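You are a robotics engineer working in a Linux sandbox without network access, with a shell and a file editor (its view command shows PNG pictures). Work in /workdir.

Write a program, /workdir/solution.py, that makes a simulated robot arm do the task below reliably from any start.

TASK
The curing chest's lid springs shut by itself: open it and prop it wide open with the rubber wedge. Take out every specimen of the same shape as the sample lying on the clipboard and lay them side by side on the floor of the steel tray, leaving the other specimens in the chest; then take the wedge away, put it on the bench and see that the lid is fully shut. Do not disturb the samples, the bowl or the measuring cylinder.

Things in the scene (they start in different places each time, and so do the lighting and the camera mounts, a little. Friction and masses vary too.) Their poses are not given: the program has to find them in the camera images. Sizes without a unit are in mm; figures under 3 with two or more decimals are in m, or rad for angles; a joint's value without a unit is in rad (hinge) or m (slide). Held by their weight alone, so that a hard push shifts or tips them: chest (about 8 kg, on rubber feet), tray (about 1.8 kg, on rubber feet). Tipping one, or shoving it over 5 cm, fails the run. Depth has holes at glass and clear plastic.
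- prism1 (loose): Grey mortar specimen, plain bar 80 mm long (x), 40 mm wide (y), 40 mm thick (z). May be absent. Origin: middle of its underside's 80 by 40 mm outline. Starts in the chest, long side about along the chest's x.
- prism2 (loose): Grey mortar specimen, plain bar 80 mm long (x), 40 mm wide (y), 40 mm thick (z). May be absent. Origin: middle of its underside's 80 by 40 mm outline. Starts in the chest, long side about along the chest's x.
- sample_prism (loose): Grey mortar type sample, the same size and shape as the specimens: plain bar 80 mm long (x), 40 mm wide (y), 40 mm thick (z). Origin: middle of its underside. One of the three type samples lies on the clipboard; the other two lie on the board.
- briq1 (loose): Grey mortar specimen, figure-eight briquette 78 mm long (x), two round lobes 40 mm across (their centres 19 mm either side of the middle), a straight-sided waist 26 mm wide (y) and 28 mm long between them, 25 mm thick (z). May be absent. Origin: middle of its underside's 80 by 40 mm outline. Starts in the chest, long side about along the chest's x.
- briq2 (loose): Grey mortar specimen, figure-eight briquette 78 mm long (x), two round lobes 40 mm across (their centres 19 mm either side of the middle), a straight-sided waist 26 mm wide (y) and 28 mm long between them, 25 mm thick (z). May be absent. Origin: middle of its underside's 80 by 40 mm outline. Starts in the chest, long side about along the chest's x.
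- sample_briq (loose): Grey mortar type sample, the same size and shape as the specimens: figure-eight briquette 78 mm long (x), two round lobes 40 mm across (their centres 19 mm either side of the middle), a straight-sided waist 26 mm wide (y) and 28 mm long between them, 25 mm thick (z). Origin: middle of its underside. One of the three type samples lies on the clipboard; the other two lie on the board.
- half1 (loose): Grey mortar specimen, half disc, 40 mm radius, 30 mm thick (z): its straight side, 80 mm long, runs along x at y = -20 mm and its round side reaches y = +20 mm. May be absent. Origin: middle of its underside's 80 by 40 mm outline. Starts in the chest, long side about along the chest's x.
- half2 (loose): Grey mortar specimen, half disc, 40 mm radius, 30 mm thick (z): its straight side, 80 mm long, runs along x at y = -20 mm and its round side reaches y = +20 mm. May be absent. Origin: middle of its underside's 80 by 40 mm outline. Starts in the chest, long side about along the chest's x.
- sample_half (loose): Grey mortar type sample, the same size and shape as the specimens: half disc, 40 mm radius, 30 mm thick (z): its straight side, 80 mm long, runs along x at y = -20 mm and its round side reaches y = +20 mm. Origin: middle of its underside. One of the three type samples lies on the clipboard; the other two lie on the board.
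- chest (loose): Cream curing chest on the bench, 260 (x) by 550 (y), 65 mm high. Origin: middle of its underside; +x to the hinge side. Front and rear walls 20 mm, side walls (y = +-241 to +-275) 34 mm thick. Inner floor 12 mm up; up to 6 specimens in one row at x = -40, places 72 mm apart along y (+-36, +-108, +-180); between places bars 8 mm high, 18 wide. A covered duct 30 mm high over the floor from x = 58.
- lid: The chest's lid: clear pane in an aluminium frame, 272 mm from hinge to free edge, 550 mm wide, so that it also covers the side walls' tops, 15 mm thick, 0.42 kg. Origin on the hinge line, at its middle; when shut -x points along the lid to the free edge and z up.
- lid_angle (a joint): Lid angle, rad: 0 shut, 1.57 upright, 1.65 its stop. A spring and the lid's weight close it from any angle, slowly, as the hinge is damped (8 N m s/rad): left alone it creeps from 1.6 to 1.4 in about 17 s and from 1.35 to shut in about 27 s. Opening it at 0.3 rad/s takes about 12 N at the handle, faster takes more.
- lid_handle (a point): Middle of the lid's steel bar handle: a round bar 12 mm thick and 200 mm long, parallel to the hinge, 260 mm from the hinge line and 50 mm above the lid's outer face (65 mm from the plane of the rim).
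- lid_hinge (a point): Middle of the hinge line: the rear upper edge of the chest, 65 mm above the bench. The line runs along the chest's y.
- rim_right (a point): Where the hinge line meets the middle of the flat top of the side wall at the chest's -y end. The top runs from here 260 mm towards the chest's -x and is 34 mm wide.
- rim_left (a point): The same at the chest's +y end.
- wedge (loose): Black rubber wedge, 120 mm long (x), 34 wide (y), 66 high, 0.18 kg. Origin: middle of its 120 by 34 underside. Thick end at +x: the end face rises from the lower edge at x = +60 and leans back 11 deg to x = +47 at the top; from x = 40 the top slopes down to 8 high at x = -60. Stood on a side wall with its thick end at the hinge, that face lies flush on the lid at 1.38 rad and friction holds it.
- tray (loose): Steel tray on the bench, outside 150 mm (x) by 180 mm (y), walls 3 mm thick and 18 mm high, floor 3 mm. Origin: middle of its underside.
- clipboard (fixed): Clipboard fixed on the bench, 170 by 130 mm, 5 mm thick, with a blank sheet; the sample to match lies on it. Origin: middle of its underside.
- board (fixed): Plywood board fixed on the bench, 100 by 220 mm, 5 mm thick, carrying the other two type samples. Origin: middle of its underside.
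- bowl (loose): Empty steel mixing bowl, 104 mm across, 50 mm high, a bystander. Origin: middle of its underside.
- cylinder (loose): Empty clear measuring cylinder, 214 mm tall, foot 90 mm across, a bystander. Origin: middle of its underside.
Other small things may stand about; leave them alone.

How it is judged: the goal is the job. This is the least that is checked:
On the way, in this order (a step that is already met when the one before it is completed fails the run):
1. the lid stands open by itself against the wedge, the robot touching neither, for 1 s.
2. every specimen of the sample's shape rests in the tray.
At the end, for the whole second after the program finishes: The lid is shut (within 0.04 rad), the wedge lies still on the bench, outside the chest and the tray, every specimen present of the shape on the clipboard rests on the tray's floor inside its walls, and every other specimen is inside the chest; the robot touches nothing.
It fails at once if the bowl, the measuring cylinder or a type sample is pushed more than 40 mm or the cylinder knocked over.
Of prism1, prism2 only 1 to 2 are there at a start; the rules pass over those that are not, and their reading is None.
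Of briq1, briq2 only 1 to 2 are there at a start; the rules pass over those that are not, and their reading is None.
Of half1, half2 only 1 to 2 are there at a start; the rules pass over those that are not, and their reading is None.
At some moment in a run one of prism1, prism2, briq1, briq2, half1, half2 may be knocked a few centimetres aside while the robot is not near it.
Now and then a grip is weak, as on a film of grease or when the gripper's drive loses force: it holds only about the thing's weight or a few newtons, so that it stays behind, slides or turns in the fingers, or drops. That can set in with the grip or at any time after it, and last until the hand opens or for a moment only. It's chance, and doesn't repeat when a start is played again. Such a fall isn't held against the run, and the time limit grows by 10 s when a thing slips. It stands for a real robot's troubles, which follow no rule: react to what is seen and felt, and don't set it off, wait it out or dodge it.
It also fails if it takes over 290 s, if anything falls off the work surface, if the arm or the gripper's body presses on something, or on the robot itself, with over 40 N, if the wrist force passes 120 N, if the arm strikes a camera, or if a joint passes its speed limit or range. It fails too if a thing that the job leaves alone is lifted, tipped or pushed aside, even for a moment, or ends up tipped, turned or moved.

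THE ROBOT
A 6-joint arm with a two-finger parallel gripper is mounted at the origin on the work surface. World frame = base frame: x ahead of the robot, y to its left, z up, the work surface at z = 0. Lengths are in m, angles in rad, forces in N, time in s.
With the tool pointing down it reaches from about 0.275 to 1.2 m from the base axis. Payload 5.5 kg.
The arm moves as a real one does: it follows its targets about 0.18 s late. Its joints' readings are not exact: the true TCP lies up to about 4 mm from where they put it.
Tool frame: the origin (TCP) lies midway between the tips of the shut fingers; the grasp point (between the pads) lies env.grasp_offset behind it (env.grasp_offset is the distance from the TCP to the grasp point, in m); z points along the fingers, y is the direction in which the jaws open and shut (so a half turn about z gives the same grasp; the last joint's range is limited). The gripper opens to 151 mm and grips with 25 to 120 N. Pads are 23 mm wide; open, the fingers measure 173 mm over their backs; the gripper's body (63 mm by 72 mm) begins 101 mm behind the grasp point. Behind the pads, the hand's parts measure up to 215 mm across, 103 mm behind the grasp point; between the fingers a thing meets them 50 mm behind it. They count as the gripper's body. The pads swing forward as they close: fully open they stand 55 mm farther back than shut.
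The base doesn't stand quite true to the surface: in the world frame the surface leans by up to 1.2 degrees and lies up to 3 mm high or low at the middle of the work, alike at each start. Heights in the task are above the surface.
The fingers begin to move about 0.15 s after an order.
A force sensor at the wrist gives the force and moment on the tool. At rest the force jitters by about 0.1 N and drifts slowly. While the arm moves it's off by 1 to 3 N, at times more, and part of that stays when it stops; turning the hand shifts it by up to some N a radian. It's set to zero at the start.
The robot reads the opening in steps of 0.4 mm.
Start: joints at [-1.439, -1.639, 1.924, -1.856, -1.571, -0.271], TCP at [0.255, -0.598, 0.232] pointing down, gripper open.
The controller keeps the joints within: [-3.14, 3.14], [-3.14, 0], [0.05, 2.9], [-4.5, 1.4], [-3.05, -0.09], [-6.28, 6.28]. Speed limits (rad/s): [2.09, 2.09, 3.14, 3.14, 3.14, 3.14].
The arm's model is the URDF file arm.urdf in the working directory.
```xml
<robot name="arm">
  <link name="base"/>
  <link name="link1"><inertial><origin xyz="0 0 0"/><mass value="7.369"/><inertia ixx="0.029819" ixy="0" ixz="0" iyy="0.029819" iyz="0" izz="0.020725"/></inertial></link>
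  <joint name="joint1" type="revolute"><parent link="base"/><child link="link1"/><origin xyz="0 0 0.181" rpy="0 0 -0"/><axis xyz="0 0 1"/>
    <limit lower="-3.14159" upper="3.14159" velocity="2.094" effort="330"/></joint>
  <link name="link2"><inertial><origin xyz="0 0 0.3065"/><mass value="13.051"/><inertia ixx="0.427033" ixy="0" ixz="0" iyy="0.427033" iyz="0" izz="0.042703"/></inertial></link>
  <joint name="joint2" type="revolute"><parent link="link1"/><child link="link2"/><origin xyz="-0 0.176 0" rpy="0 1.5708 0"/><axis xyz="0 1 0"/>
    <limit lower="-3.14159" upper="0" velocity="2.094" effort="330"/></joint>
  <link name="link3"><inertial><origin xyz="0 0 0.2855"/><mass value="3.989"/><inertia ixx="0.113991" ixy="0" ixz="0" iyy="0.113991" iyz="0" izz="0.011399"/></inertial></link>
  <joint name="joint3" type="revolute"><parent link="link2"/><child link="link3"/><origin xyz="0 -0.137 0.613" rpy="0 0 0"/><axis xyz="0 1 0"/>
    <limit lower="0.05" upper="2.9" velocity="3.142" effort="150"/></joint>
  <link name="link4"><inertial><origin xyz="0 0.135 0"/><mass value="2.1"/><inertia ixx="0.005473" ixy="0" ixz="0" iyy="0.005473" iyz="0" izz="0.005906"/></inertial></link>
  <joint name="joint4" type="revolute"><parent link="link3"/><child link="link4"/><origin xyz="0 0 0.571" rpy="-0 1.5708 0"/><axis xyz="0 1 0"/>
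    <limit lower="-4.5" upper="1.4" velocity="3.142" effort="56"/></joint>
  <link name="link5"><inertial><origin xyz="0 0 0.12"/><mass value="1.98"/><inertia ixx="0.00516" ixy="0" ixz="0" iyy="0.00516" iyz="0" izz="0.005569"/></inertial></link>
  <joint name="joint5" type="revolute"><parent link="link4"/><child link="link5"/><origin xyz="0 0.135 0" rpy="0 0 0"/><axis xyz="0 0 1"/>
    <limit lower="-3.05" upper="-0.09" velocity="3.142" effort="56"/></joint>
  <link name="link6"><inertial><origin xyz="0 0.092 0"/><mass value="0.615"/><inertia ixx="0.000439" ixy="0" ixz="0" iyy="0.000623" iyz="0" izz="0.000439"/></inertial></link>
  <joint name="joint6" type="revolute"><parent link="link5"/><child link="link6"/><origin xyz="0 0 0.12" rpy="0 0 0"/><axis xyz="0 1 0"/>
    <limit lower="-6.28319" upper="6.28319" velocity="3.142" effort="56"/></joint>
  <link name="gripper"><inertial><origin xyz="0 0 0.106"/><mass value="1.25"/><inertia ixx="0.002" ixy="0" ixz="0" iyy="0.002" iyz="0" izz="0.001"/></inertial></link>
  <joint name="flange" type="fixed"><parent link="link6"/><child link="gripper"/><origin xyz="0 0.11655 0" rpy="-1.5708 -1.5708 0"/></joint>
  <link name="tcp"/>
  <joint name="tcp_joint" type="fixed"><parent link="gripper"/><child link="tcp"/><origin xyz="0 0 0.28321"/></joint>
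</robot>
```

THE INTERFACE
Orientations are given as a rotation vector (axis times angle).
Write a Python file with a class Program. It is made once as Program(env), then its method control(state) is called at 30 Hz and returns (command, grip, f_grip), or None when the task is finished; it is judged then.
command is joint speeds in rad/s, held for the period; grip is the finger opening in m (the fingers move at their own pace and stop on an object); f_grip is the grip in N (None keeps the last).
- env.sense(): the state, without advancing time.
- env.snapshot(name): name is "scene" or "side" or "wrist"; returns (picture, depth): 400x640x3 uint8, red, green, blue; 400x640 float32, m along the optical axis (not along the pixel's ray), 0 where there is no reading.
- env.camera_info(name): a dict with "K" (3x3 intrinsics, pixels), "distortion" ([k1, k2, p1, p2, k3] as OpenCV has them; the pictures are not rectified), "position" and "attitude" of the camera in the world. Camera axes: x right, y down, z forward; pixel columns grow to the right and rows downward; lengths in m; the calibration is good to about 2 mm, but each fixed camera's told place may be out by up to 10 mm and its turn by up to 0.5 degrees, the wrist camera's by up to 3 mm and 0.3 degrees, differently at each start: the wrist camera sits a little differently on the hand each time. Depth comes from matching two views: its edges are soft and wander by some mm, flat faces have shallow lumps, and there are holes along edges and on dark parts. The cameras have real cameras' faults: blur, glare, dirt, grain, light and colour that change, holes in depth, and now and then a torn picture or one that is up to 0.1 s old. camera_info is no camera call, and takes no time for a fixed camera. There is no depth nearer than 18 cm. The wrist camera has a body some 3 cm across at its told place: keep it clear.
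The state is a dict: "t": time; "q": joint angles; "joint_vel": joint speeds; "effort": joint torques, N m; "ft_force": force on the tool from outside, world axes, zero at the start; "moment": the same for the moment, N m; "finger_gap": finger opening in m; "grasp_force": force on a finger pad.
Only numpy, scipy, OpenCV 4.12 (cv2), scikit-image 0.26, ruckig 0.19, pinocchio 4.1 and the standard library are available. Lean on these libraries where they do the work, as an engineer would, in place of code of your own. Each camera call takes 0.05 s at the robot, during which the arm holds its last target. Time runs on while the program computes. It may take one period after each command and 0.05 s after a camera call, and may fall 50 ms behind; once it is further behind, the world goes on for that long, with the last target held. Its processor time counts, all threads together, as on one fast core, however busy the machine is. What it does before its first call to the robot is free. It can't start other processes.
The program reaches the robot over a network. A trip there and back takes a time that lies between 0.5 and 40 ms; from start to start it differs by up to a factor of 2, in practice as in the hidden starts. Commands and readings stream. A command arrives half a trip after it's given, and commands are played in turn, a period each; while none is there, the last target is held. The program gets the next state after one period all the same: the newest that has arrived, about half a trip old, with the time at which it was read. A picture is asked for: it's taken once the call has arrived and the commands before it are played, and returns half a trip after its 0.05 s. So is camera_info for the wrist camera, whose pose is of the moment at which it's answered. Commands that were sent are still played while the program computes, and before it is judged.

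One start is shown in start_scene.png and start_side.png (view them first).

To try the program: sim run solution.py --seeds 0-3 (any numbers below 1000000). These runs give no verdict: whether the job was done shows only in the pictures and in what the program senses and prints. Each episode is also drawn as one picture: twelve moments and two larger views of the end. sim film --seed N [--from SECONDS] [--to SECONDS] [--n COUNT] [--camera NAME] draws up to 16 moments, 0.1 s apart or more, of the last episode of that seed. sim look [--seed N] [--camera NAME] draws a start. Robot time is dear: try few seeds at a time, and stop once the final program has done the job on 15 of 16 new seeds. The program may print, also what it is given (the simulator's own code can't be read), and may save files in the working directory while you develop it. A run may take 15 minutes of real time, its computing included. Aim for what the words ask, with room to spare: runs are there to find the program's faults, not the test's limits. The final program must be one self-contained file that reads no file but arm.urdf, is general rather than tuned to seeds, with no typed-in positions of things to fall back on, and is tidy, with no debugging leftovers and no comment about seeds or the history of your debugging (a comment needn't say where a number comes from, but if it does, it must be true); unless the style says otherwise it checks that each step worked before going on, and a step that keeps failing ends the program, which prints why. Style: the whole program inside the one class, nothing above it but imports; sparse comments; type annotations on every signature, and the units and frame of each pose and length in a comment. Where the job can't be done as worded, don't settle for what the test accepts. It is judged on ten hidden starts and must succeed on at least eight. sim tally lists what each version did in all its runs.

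```bash
cd /workdir; ls -la; cat arm.urdf | head -50; sim --help; nproc; python3 -V
```

View /workdir/start_scene.png

View /workdir/start_side.png

```text
total 572
drwxr-xr-x  3 agent agent   4096 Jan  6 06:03 .
drwxr-xr-x 23 root  root    4096 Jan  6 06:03 ..
-rw-r--r--  1 agent agent   2863 Jan  1  1970 arm.urdf
drwxr-xr-x  2 agent agent   4096 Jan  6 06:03 pics
-rw-r--r--  1 agent agent 261780 Jan  1  1970 start_scene.png
-rw-r--r--  1 agent agent 306569 Jan  1  1970 start_side.png
<robot name="arm">
  <link name="base"/>
  <link name="link1"><inertial><origin xyz="0 0 0"/><mass value="7.369"/><inertia ixx="0.029819" ixy="0" ixz="0" iyy="0.029819" iyz="0" izz="0.020725"/></inertial></link>
  <joint name="joint1" type="revolute"><parent link="base"/><child link="link1"/><origin xyz="0 0 0.181" rpy="0 0 -0"/><axis xyz="0 0 1"/>
    <limit lower="-3.14159" upper="3.14159" velocity="2.094" effort="330"/></joint>
  <link name="link2"><inertial><origin xyz="0 0 0.3065"/><mass value="13.051"/><inertia ixx="0.427033" ixy="0" ixz="0" iyy="0.427033" iyz="0" izz="0.042703"/></inertial></link>
  <joint name="joint2" type="revolute"><parent link="link1"/><child link="link2"/><origin xyz="-0 0.176 0" rpy="0 1.5708 0"/><axis xyz="0 1 0"/>
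    <limit lower="-3.14159" upper="0" velocity="2.094" effort="330"/></joint>
  <link name="link3"><inertial><origin xyz="0 0 0.2855"/><mass value="3.989"/><inertia ixx="0.113991" ixy="0" ixz="0" iyy="0.113991" iyz="0" izz="0.011399"/></inertial></link>
  <joint name="joint3" type="revolute"><parent link="link2"/><child link="link3"/><origin xyz="0 -0.137 0.613" rpy="0 0 0"/><axis xyz="0 1 0"/>
    <limit lower="0.05" upper="2.9" velocity="3.142" effort="150"/></joint>
  <link name="link4"><inertial><origin xyz="0 0.135 0"/><mass value="2.1"/><inertia ixx="0.005473" ixy="0" ixz="0" iyy="0.005473" iyz="0" izz="0.005906"/></inertial></link>
  <joint name="joint4" type="revolute"><parent link="link3"/><child link="link4"/><origin xyz="0 0 0.571" rpy="-0 1.5708 0"/><axis xyz="0 1 0"/>
    <limit lower="-4.5" upper="1.4" velocity="3.142" effort="56"/></joint>
  <link name="link5"><inertial><origin xyz="0 0 0.12"/><mass value="1.98"/><inertia ixx="0.00516" ixy="0" ixz="0" iyy="0.00516" iyz="0" izz="0.005569"/></inertial></link>
  <joint name="joint5" type="revolute"><parent link="link4"/><child link="link5"/><origin xyz="0 0.135 0" rpy="0 0 0"/><axis xyz="0 0 1"/>
    <limit lower="-3.05" upper="-0.09" velocity="3.142" effort="56"/></joint>
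  <link name="link6"><inertial><origin xyz="0 0.092 0"/><mass value="0.615"/><inertia ixx="0.000439" ixy="0" ixz="0" iyy="0.000623" iyz="0" izz="0.000439"/></inertial></link>
  <joint name="joint6" type="revolute"><parent link="link5"/><child link="link6"/><origin xyz="0 0 0.12" rpy="0 0 0"/><axis xyz="0 1 0"/>
    <limit lower="-6.28319" upper="6.28319" velocity="3.142" effort="56"/></joint>
  <link name="gripper"><inertial><origin xyz="0 0 0.106"/><mass value="1.25"/><inertia ixx="0.002" ixy="0" ixz="0" iyy="0.002" iyz="0" izz="0.001"/></inertial></link>
  <joint name="flange" type="fixed"><parent link="link6"/><child link="gripper"/><origin xyz="0 0.11655 0" rpy="-1.5708 -1.5708 0"/></joint>
  <link name="tcp"/>
  <joint name="tcp_joint" type="fixed"><parent link="gripper"/><child link="tcp"/><origin xyz="0 0 0.28321"/></joint>
</robot>usage: sim [-h] {run,look,film,tally} ...

positional arguments:
  {run,look,film,tally}

options:
  -h, --help            show this help message and exit
4
Python 3.13.15
```

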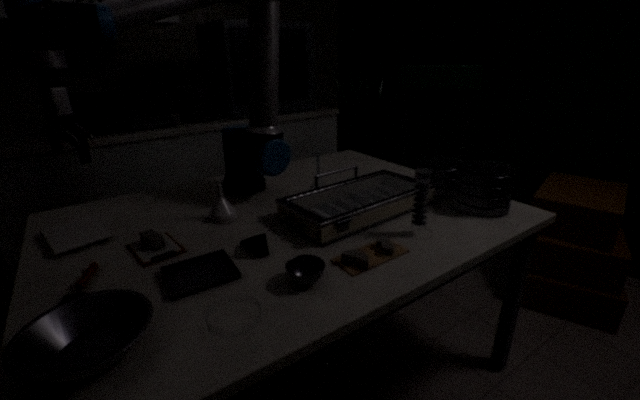

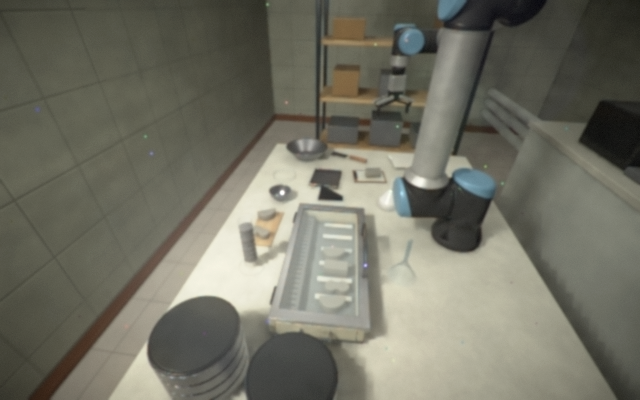

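```bash
cd /workdir; ls pics; for c in run look film tally; do sim $c --help; done; sim look --seed 1; sim look --seed 2 --camera side; sim look --seed 2 --camera wrist; python3 -c "import matplotlib; print('mpl')"
```

```text
usage: sim run [-h] [--seeds SEEDS] [--film] program

positional arguments:
  program

options:
  -h, --help     show this help message and exit
  --seeds SEEDS
  --film
usage: sim look [-h] [--seed SEED] [--camera CAMERA]

options:
  -h, --help       show this help message and exit
  --seed SEED
  --camera CAMERA
usage: sim film [-h] [--seed SEED] [--from START] [--to STOP] [--n N]
                [--camera CAMERA]

options:
  -h, --help       show this help message and exit
  --seed SEED
  --from START
  --to STOP
  --n N
  --camera CAMERA
usage: sim tally [-h] [program]

positional arguments:
  program

options:
  -h, --help  show this help message and exit
picture: /workdir/pics/look_1.png
picture: /workdir/pics/look_2.png
picture: /workdir/pics/look_3.png
Traceback (most recent call last):
  File "<string>", line 1, in <module>
    import matplotlib; print('mpl')
    ^^^^^^^^^^^^^^^^^
ModuleNotFoundError: No module named 'matplotlib'
```

View /workdir/pics/look_1.png

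View /workdir/pics/look_2.png

View /workdir/pics/look_3.png

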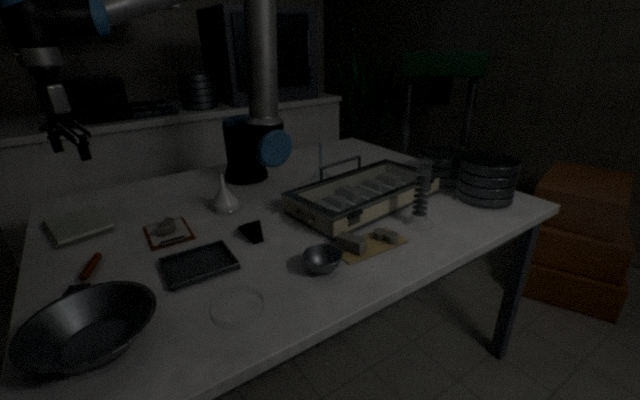

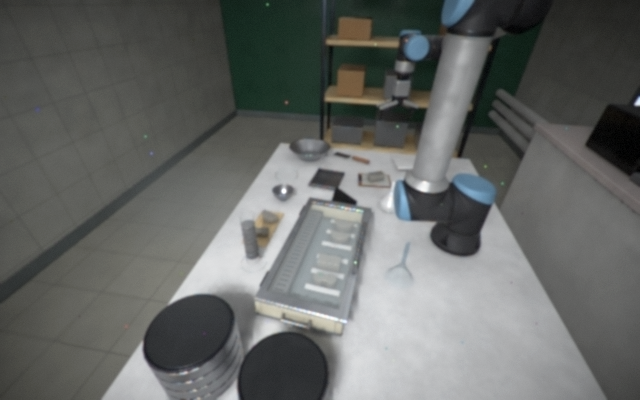

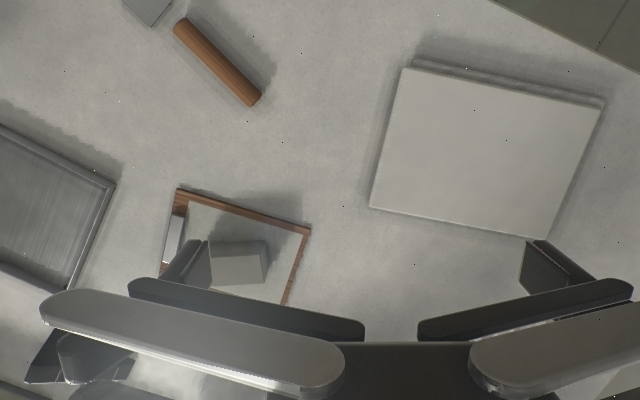

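```bash
cd /workdir; mkdir -p dev data; cat > dev/p0.py <<'E'
import numpy as np, pickle, time, os
class Program:
    def __init__(s, env):
        s.env=env
        d={}
        print(env.grasp_offset, env.sense(), [a for a in dir(env) if not a.startswith('_')])
        for n in ['scene','side','wrist']:
            d[n]=(env.snapshot(n),env.camera_info(n)); print(n,d[n][1])
        d['st']=env.sense()
        pickle.dump(d,open('data/p0_%d.pkl'%(time.time()*1000%1e8),'wb'))
    def control(s,st): return None
E
sim run dev/p0.py --seeds 0; ls data pics
```

```text
seed 0: ran (1.47 s)
  peaks (forces smoothed over 0.04 s; joint_speed as a share of its limit): {'wrist_N': 0.03, 'joint_speed': 0.0}
  printed:
    0.018 {'t': 0.0, 'q': array([-1.43900295, -1.63870144,  1.92420557, -1.85629906, -1.57079916,
           -0.27100764]), 'joint_vel': array([ 0.00156902, -0.00056238, -0.00215281, -0.00073541, -0.001322  ,
           -0.00030593]), 'effort': array([ 4.84750154e-01, -4.11780840e+01, -4.70053816e+01, -4.48917293e+00,
            1.94143946e-02,  2.80350985e-03]), 'ft_force': array([0., 0., 0.]), 'moment': array([-6.93017145e-05, -9.75097264e-04,  5.89846476e-04]), 'grasp_force': 0.0, 'finger_gap': 0.15066} ['Unreachable', 'camera_info', 'grasp_offset', 'sense', 'snapshot']
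    scene {'K': array([[358.16666667,   0.        , 320.33333333],
           [  0.        , 358.        , 199.83333333],
           [  0.        ,   0.        ,   1.        ]]), 'distortion': array([-0.028 ,  0.0185,  0.    ,  0.    ,  0.    ]), 'position': array([ 1.4494346 , -0.57250182,  0.56299143]), 'attitude': array([-1.78744272, -0.96150576,  0.63924788])}
    side {'K': array([[291.31111111,   0.        , 319.65555556],
           [  0.        , 291.31111111, 205.47777778],
           [  0.        ,   0.        ,   1.        ]]), 'distortion': array([0., 0., 0., 0., 0.]), 'position': array([0.40691571, 0.96363143, 0.76351142]), 'attitude': array([-0.21561293,  2.7215308 , -1.40996584])}
    wrist {'K': array([[389.89,   0.  , 322.25],
           [  0.  , 389.47, 198.93],
           [  0.  ,   0.  ,   1.  ]]), 'distortion': array([-5.504e-02,  6.295e-02, -9.800e-04,  9.000e-05, -2.065e-02]), 'position': array([ 0.30705814, -0.67008933,  0.45602243]), 'attitude': array([ 0.60633793, -2.9754077 , -0.49489386])}
1 run
data:
p0_15854946.pkl

pics:
look_1.png
look_2.png
look_3.png
```

```bash
cd /workdir; cat > dev/u.py <<'E'
import numpy as np, cv2, pickle, glob, pinocchio as pin
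from scipy.spatial.transform import Rotation as Ro
np.set_printoptions(precision=4,suppress=True,linewidth=150)
m=pin.buildModelFromUrdf('arm.urdf'); dd=m.createData(); fid=m.getFrameId('tcp')
def fk(q):
    pin.framesForwardKinematics(m,dd,np.array(q)); return dd.oMf[fid].homogeneous.copy()
def cloud(dep,info):
    u,v=np.meshgrid(np.arange(640.),np.arange(400.))
    r=cv2.undistortPoints(np.stack([u,v],-1).reshape(-1,1,2),info['K'],info['distortion']).reshape(400,640,2)
    r=np.dstack([r,np.ones((400,640))])
    return (r*dep[...,None])@Ro.from_rotvec(info['attitude']).as_matrix().T+info['position']
def ortho(views,x0=0,x1=1.2,y0=-.9,y1=.8,res=.002,zmax=.12):
    W=int((y1-y0)/res);H=int((x1-x0)/res)
    C=np.zeros((H,W,3),np.uint8);Z=np.full((H,W),-1.)
    for (im,dep),info in views:
        P=cloud(dep,info);ok=(dep>0)&(P[...,2]<.25)&(P[...,2]>-.05)
        p=P[ok];c=im[ok];o=np.argsort(p[:,2]);p=p[o];c=c[o]
        i=((p[:,0]-x0)/res).astype(int);j=((p[:,1]-y0)/res).astype(int)
        k=(i>=0)&(i<H)&(j>=0)&(j<W)
        C[i[k],j[k]]=c[k];Z[i[k],j[k]]=p[k,2]
    zc=cv2.applyColorMap(np.clip((Z+.02)/(zmax+.02)*255,0,255).astype(np.uint8),cv2.COLORMAP_TURBO);zc[Z<-.5]=0
    return np.vstack([C[...,::-1],zc])
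E
cat > dev/a0.py <<'E'
from u import *
d=pickle.load(open(glob.glob('data/p0*')[0],'rb'))
T=fk(d['st']['q']);print(T)
i=d['wrist'][1];C=np.eye(4);C[:3,:3]=Ro.from_rotvec(i['attitude']).as_matrix();C[:3,3]=i['position']
print(np.linalg.inv(T)@C)
cv2.imwrite('o.png',ortho([d['scene'],d['side'],d['wrist']],res=.002))
E
PYTHONPATH=dev python3 dev/a0.py
```

View /workdir/o.png

```text
Traceback (most recent call last):
  File "/workdir/dev/a0.py", line 1, in <module>
    from u import *
  File "/workdir/dev/u.py", line 1, in <module>
    import numpy as np, cv2, pickle, glob, pinocchio as pin
ModuleNotFoundError: No module named 'cv2'
```

```text
The path /workdir/o.png does not exist. Please provide a valid path.
```

```bash
cd /workdir; python3 dev/a0.py
```

View /workdir/o.png

```text
[[ 0.392  -0.92   -0.      0.2548]
 [-0.92   -0.392   0.     -0.598 ]
 [-0.      0.     -1.      0.232 ]
 [ 0.      0.      0.      1.    ]]
[[-0.0008 -0.9462 -0.3236  0.0868]
 [ 1.     -0.0006 -0.0008 -0.0198]
 [ 0.0006 -0.3236  0.9462 -0.224 ]
 [ 0.      0.      0.      1.    ]]
```

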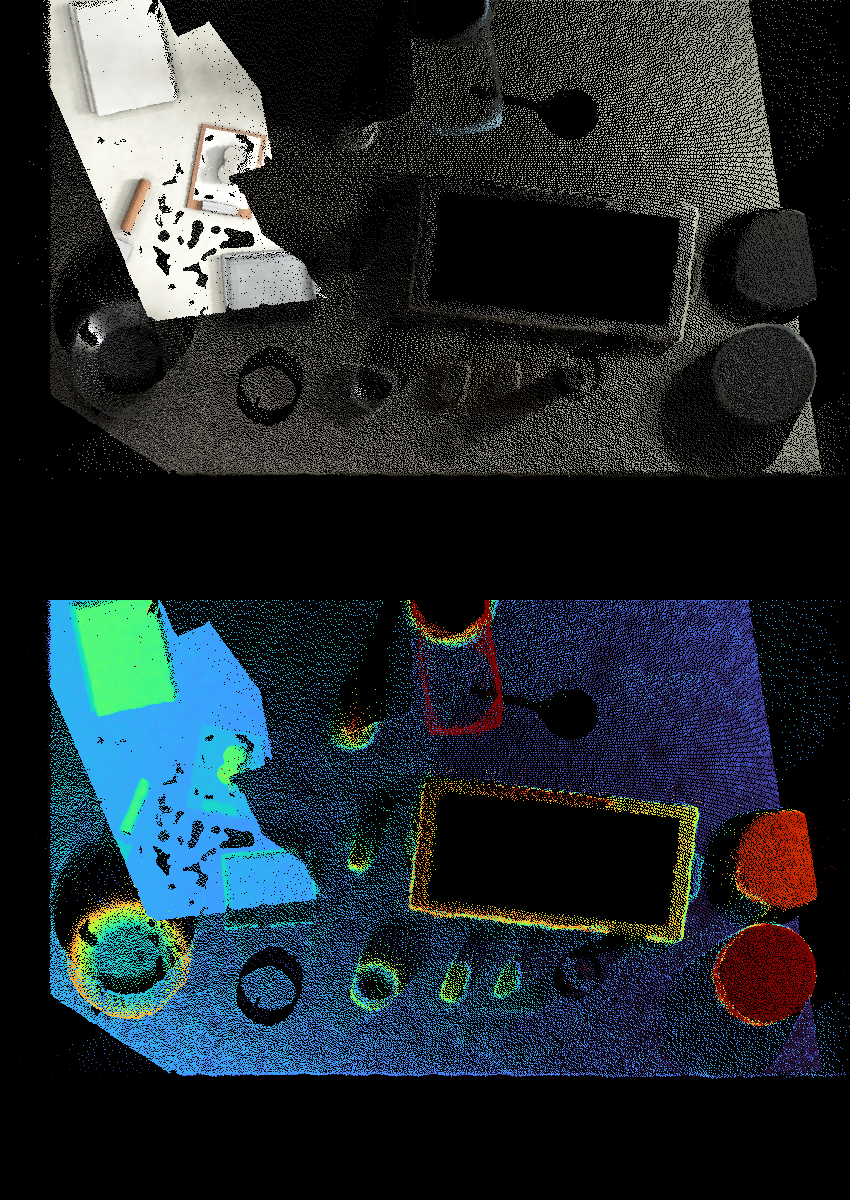

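```bash
cd /workdir; for s in 3 4 5 6 7 8 9 10 11 12 13 14; do sim look --seed $s --camera side; done > l.txt; python3 - <<'E'
import cv2,numpy as np
f=[l.split()[-1] for l in open('l.txt')]
im=[cv2.resize(cv2.imread(x)[130:370,190:470],None,fx=1.6,fy=1.6) for x in f]
cv2.imwrite('o.png',np.vstack([np.hstack(im[i:i+4]) for i in (0,4,8)]))
E
```

View /workdir/o.png

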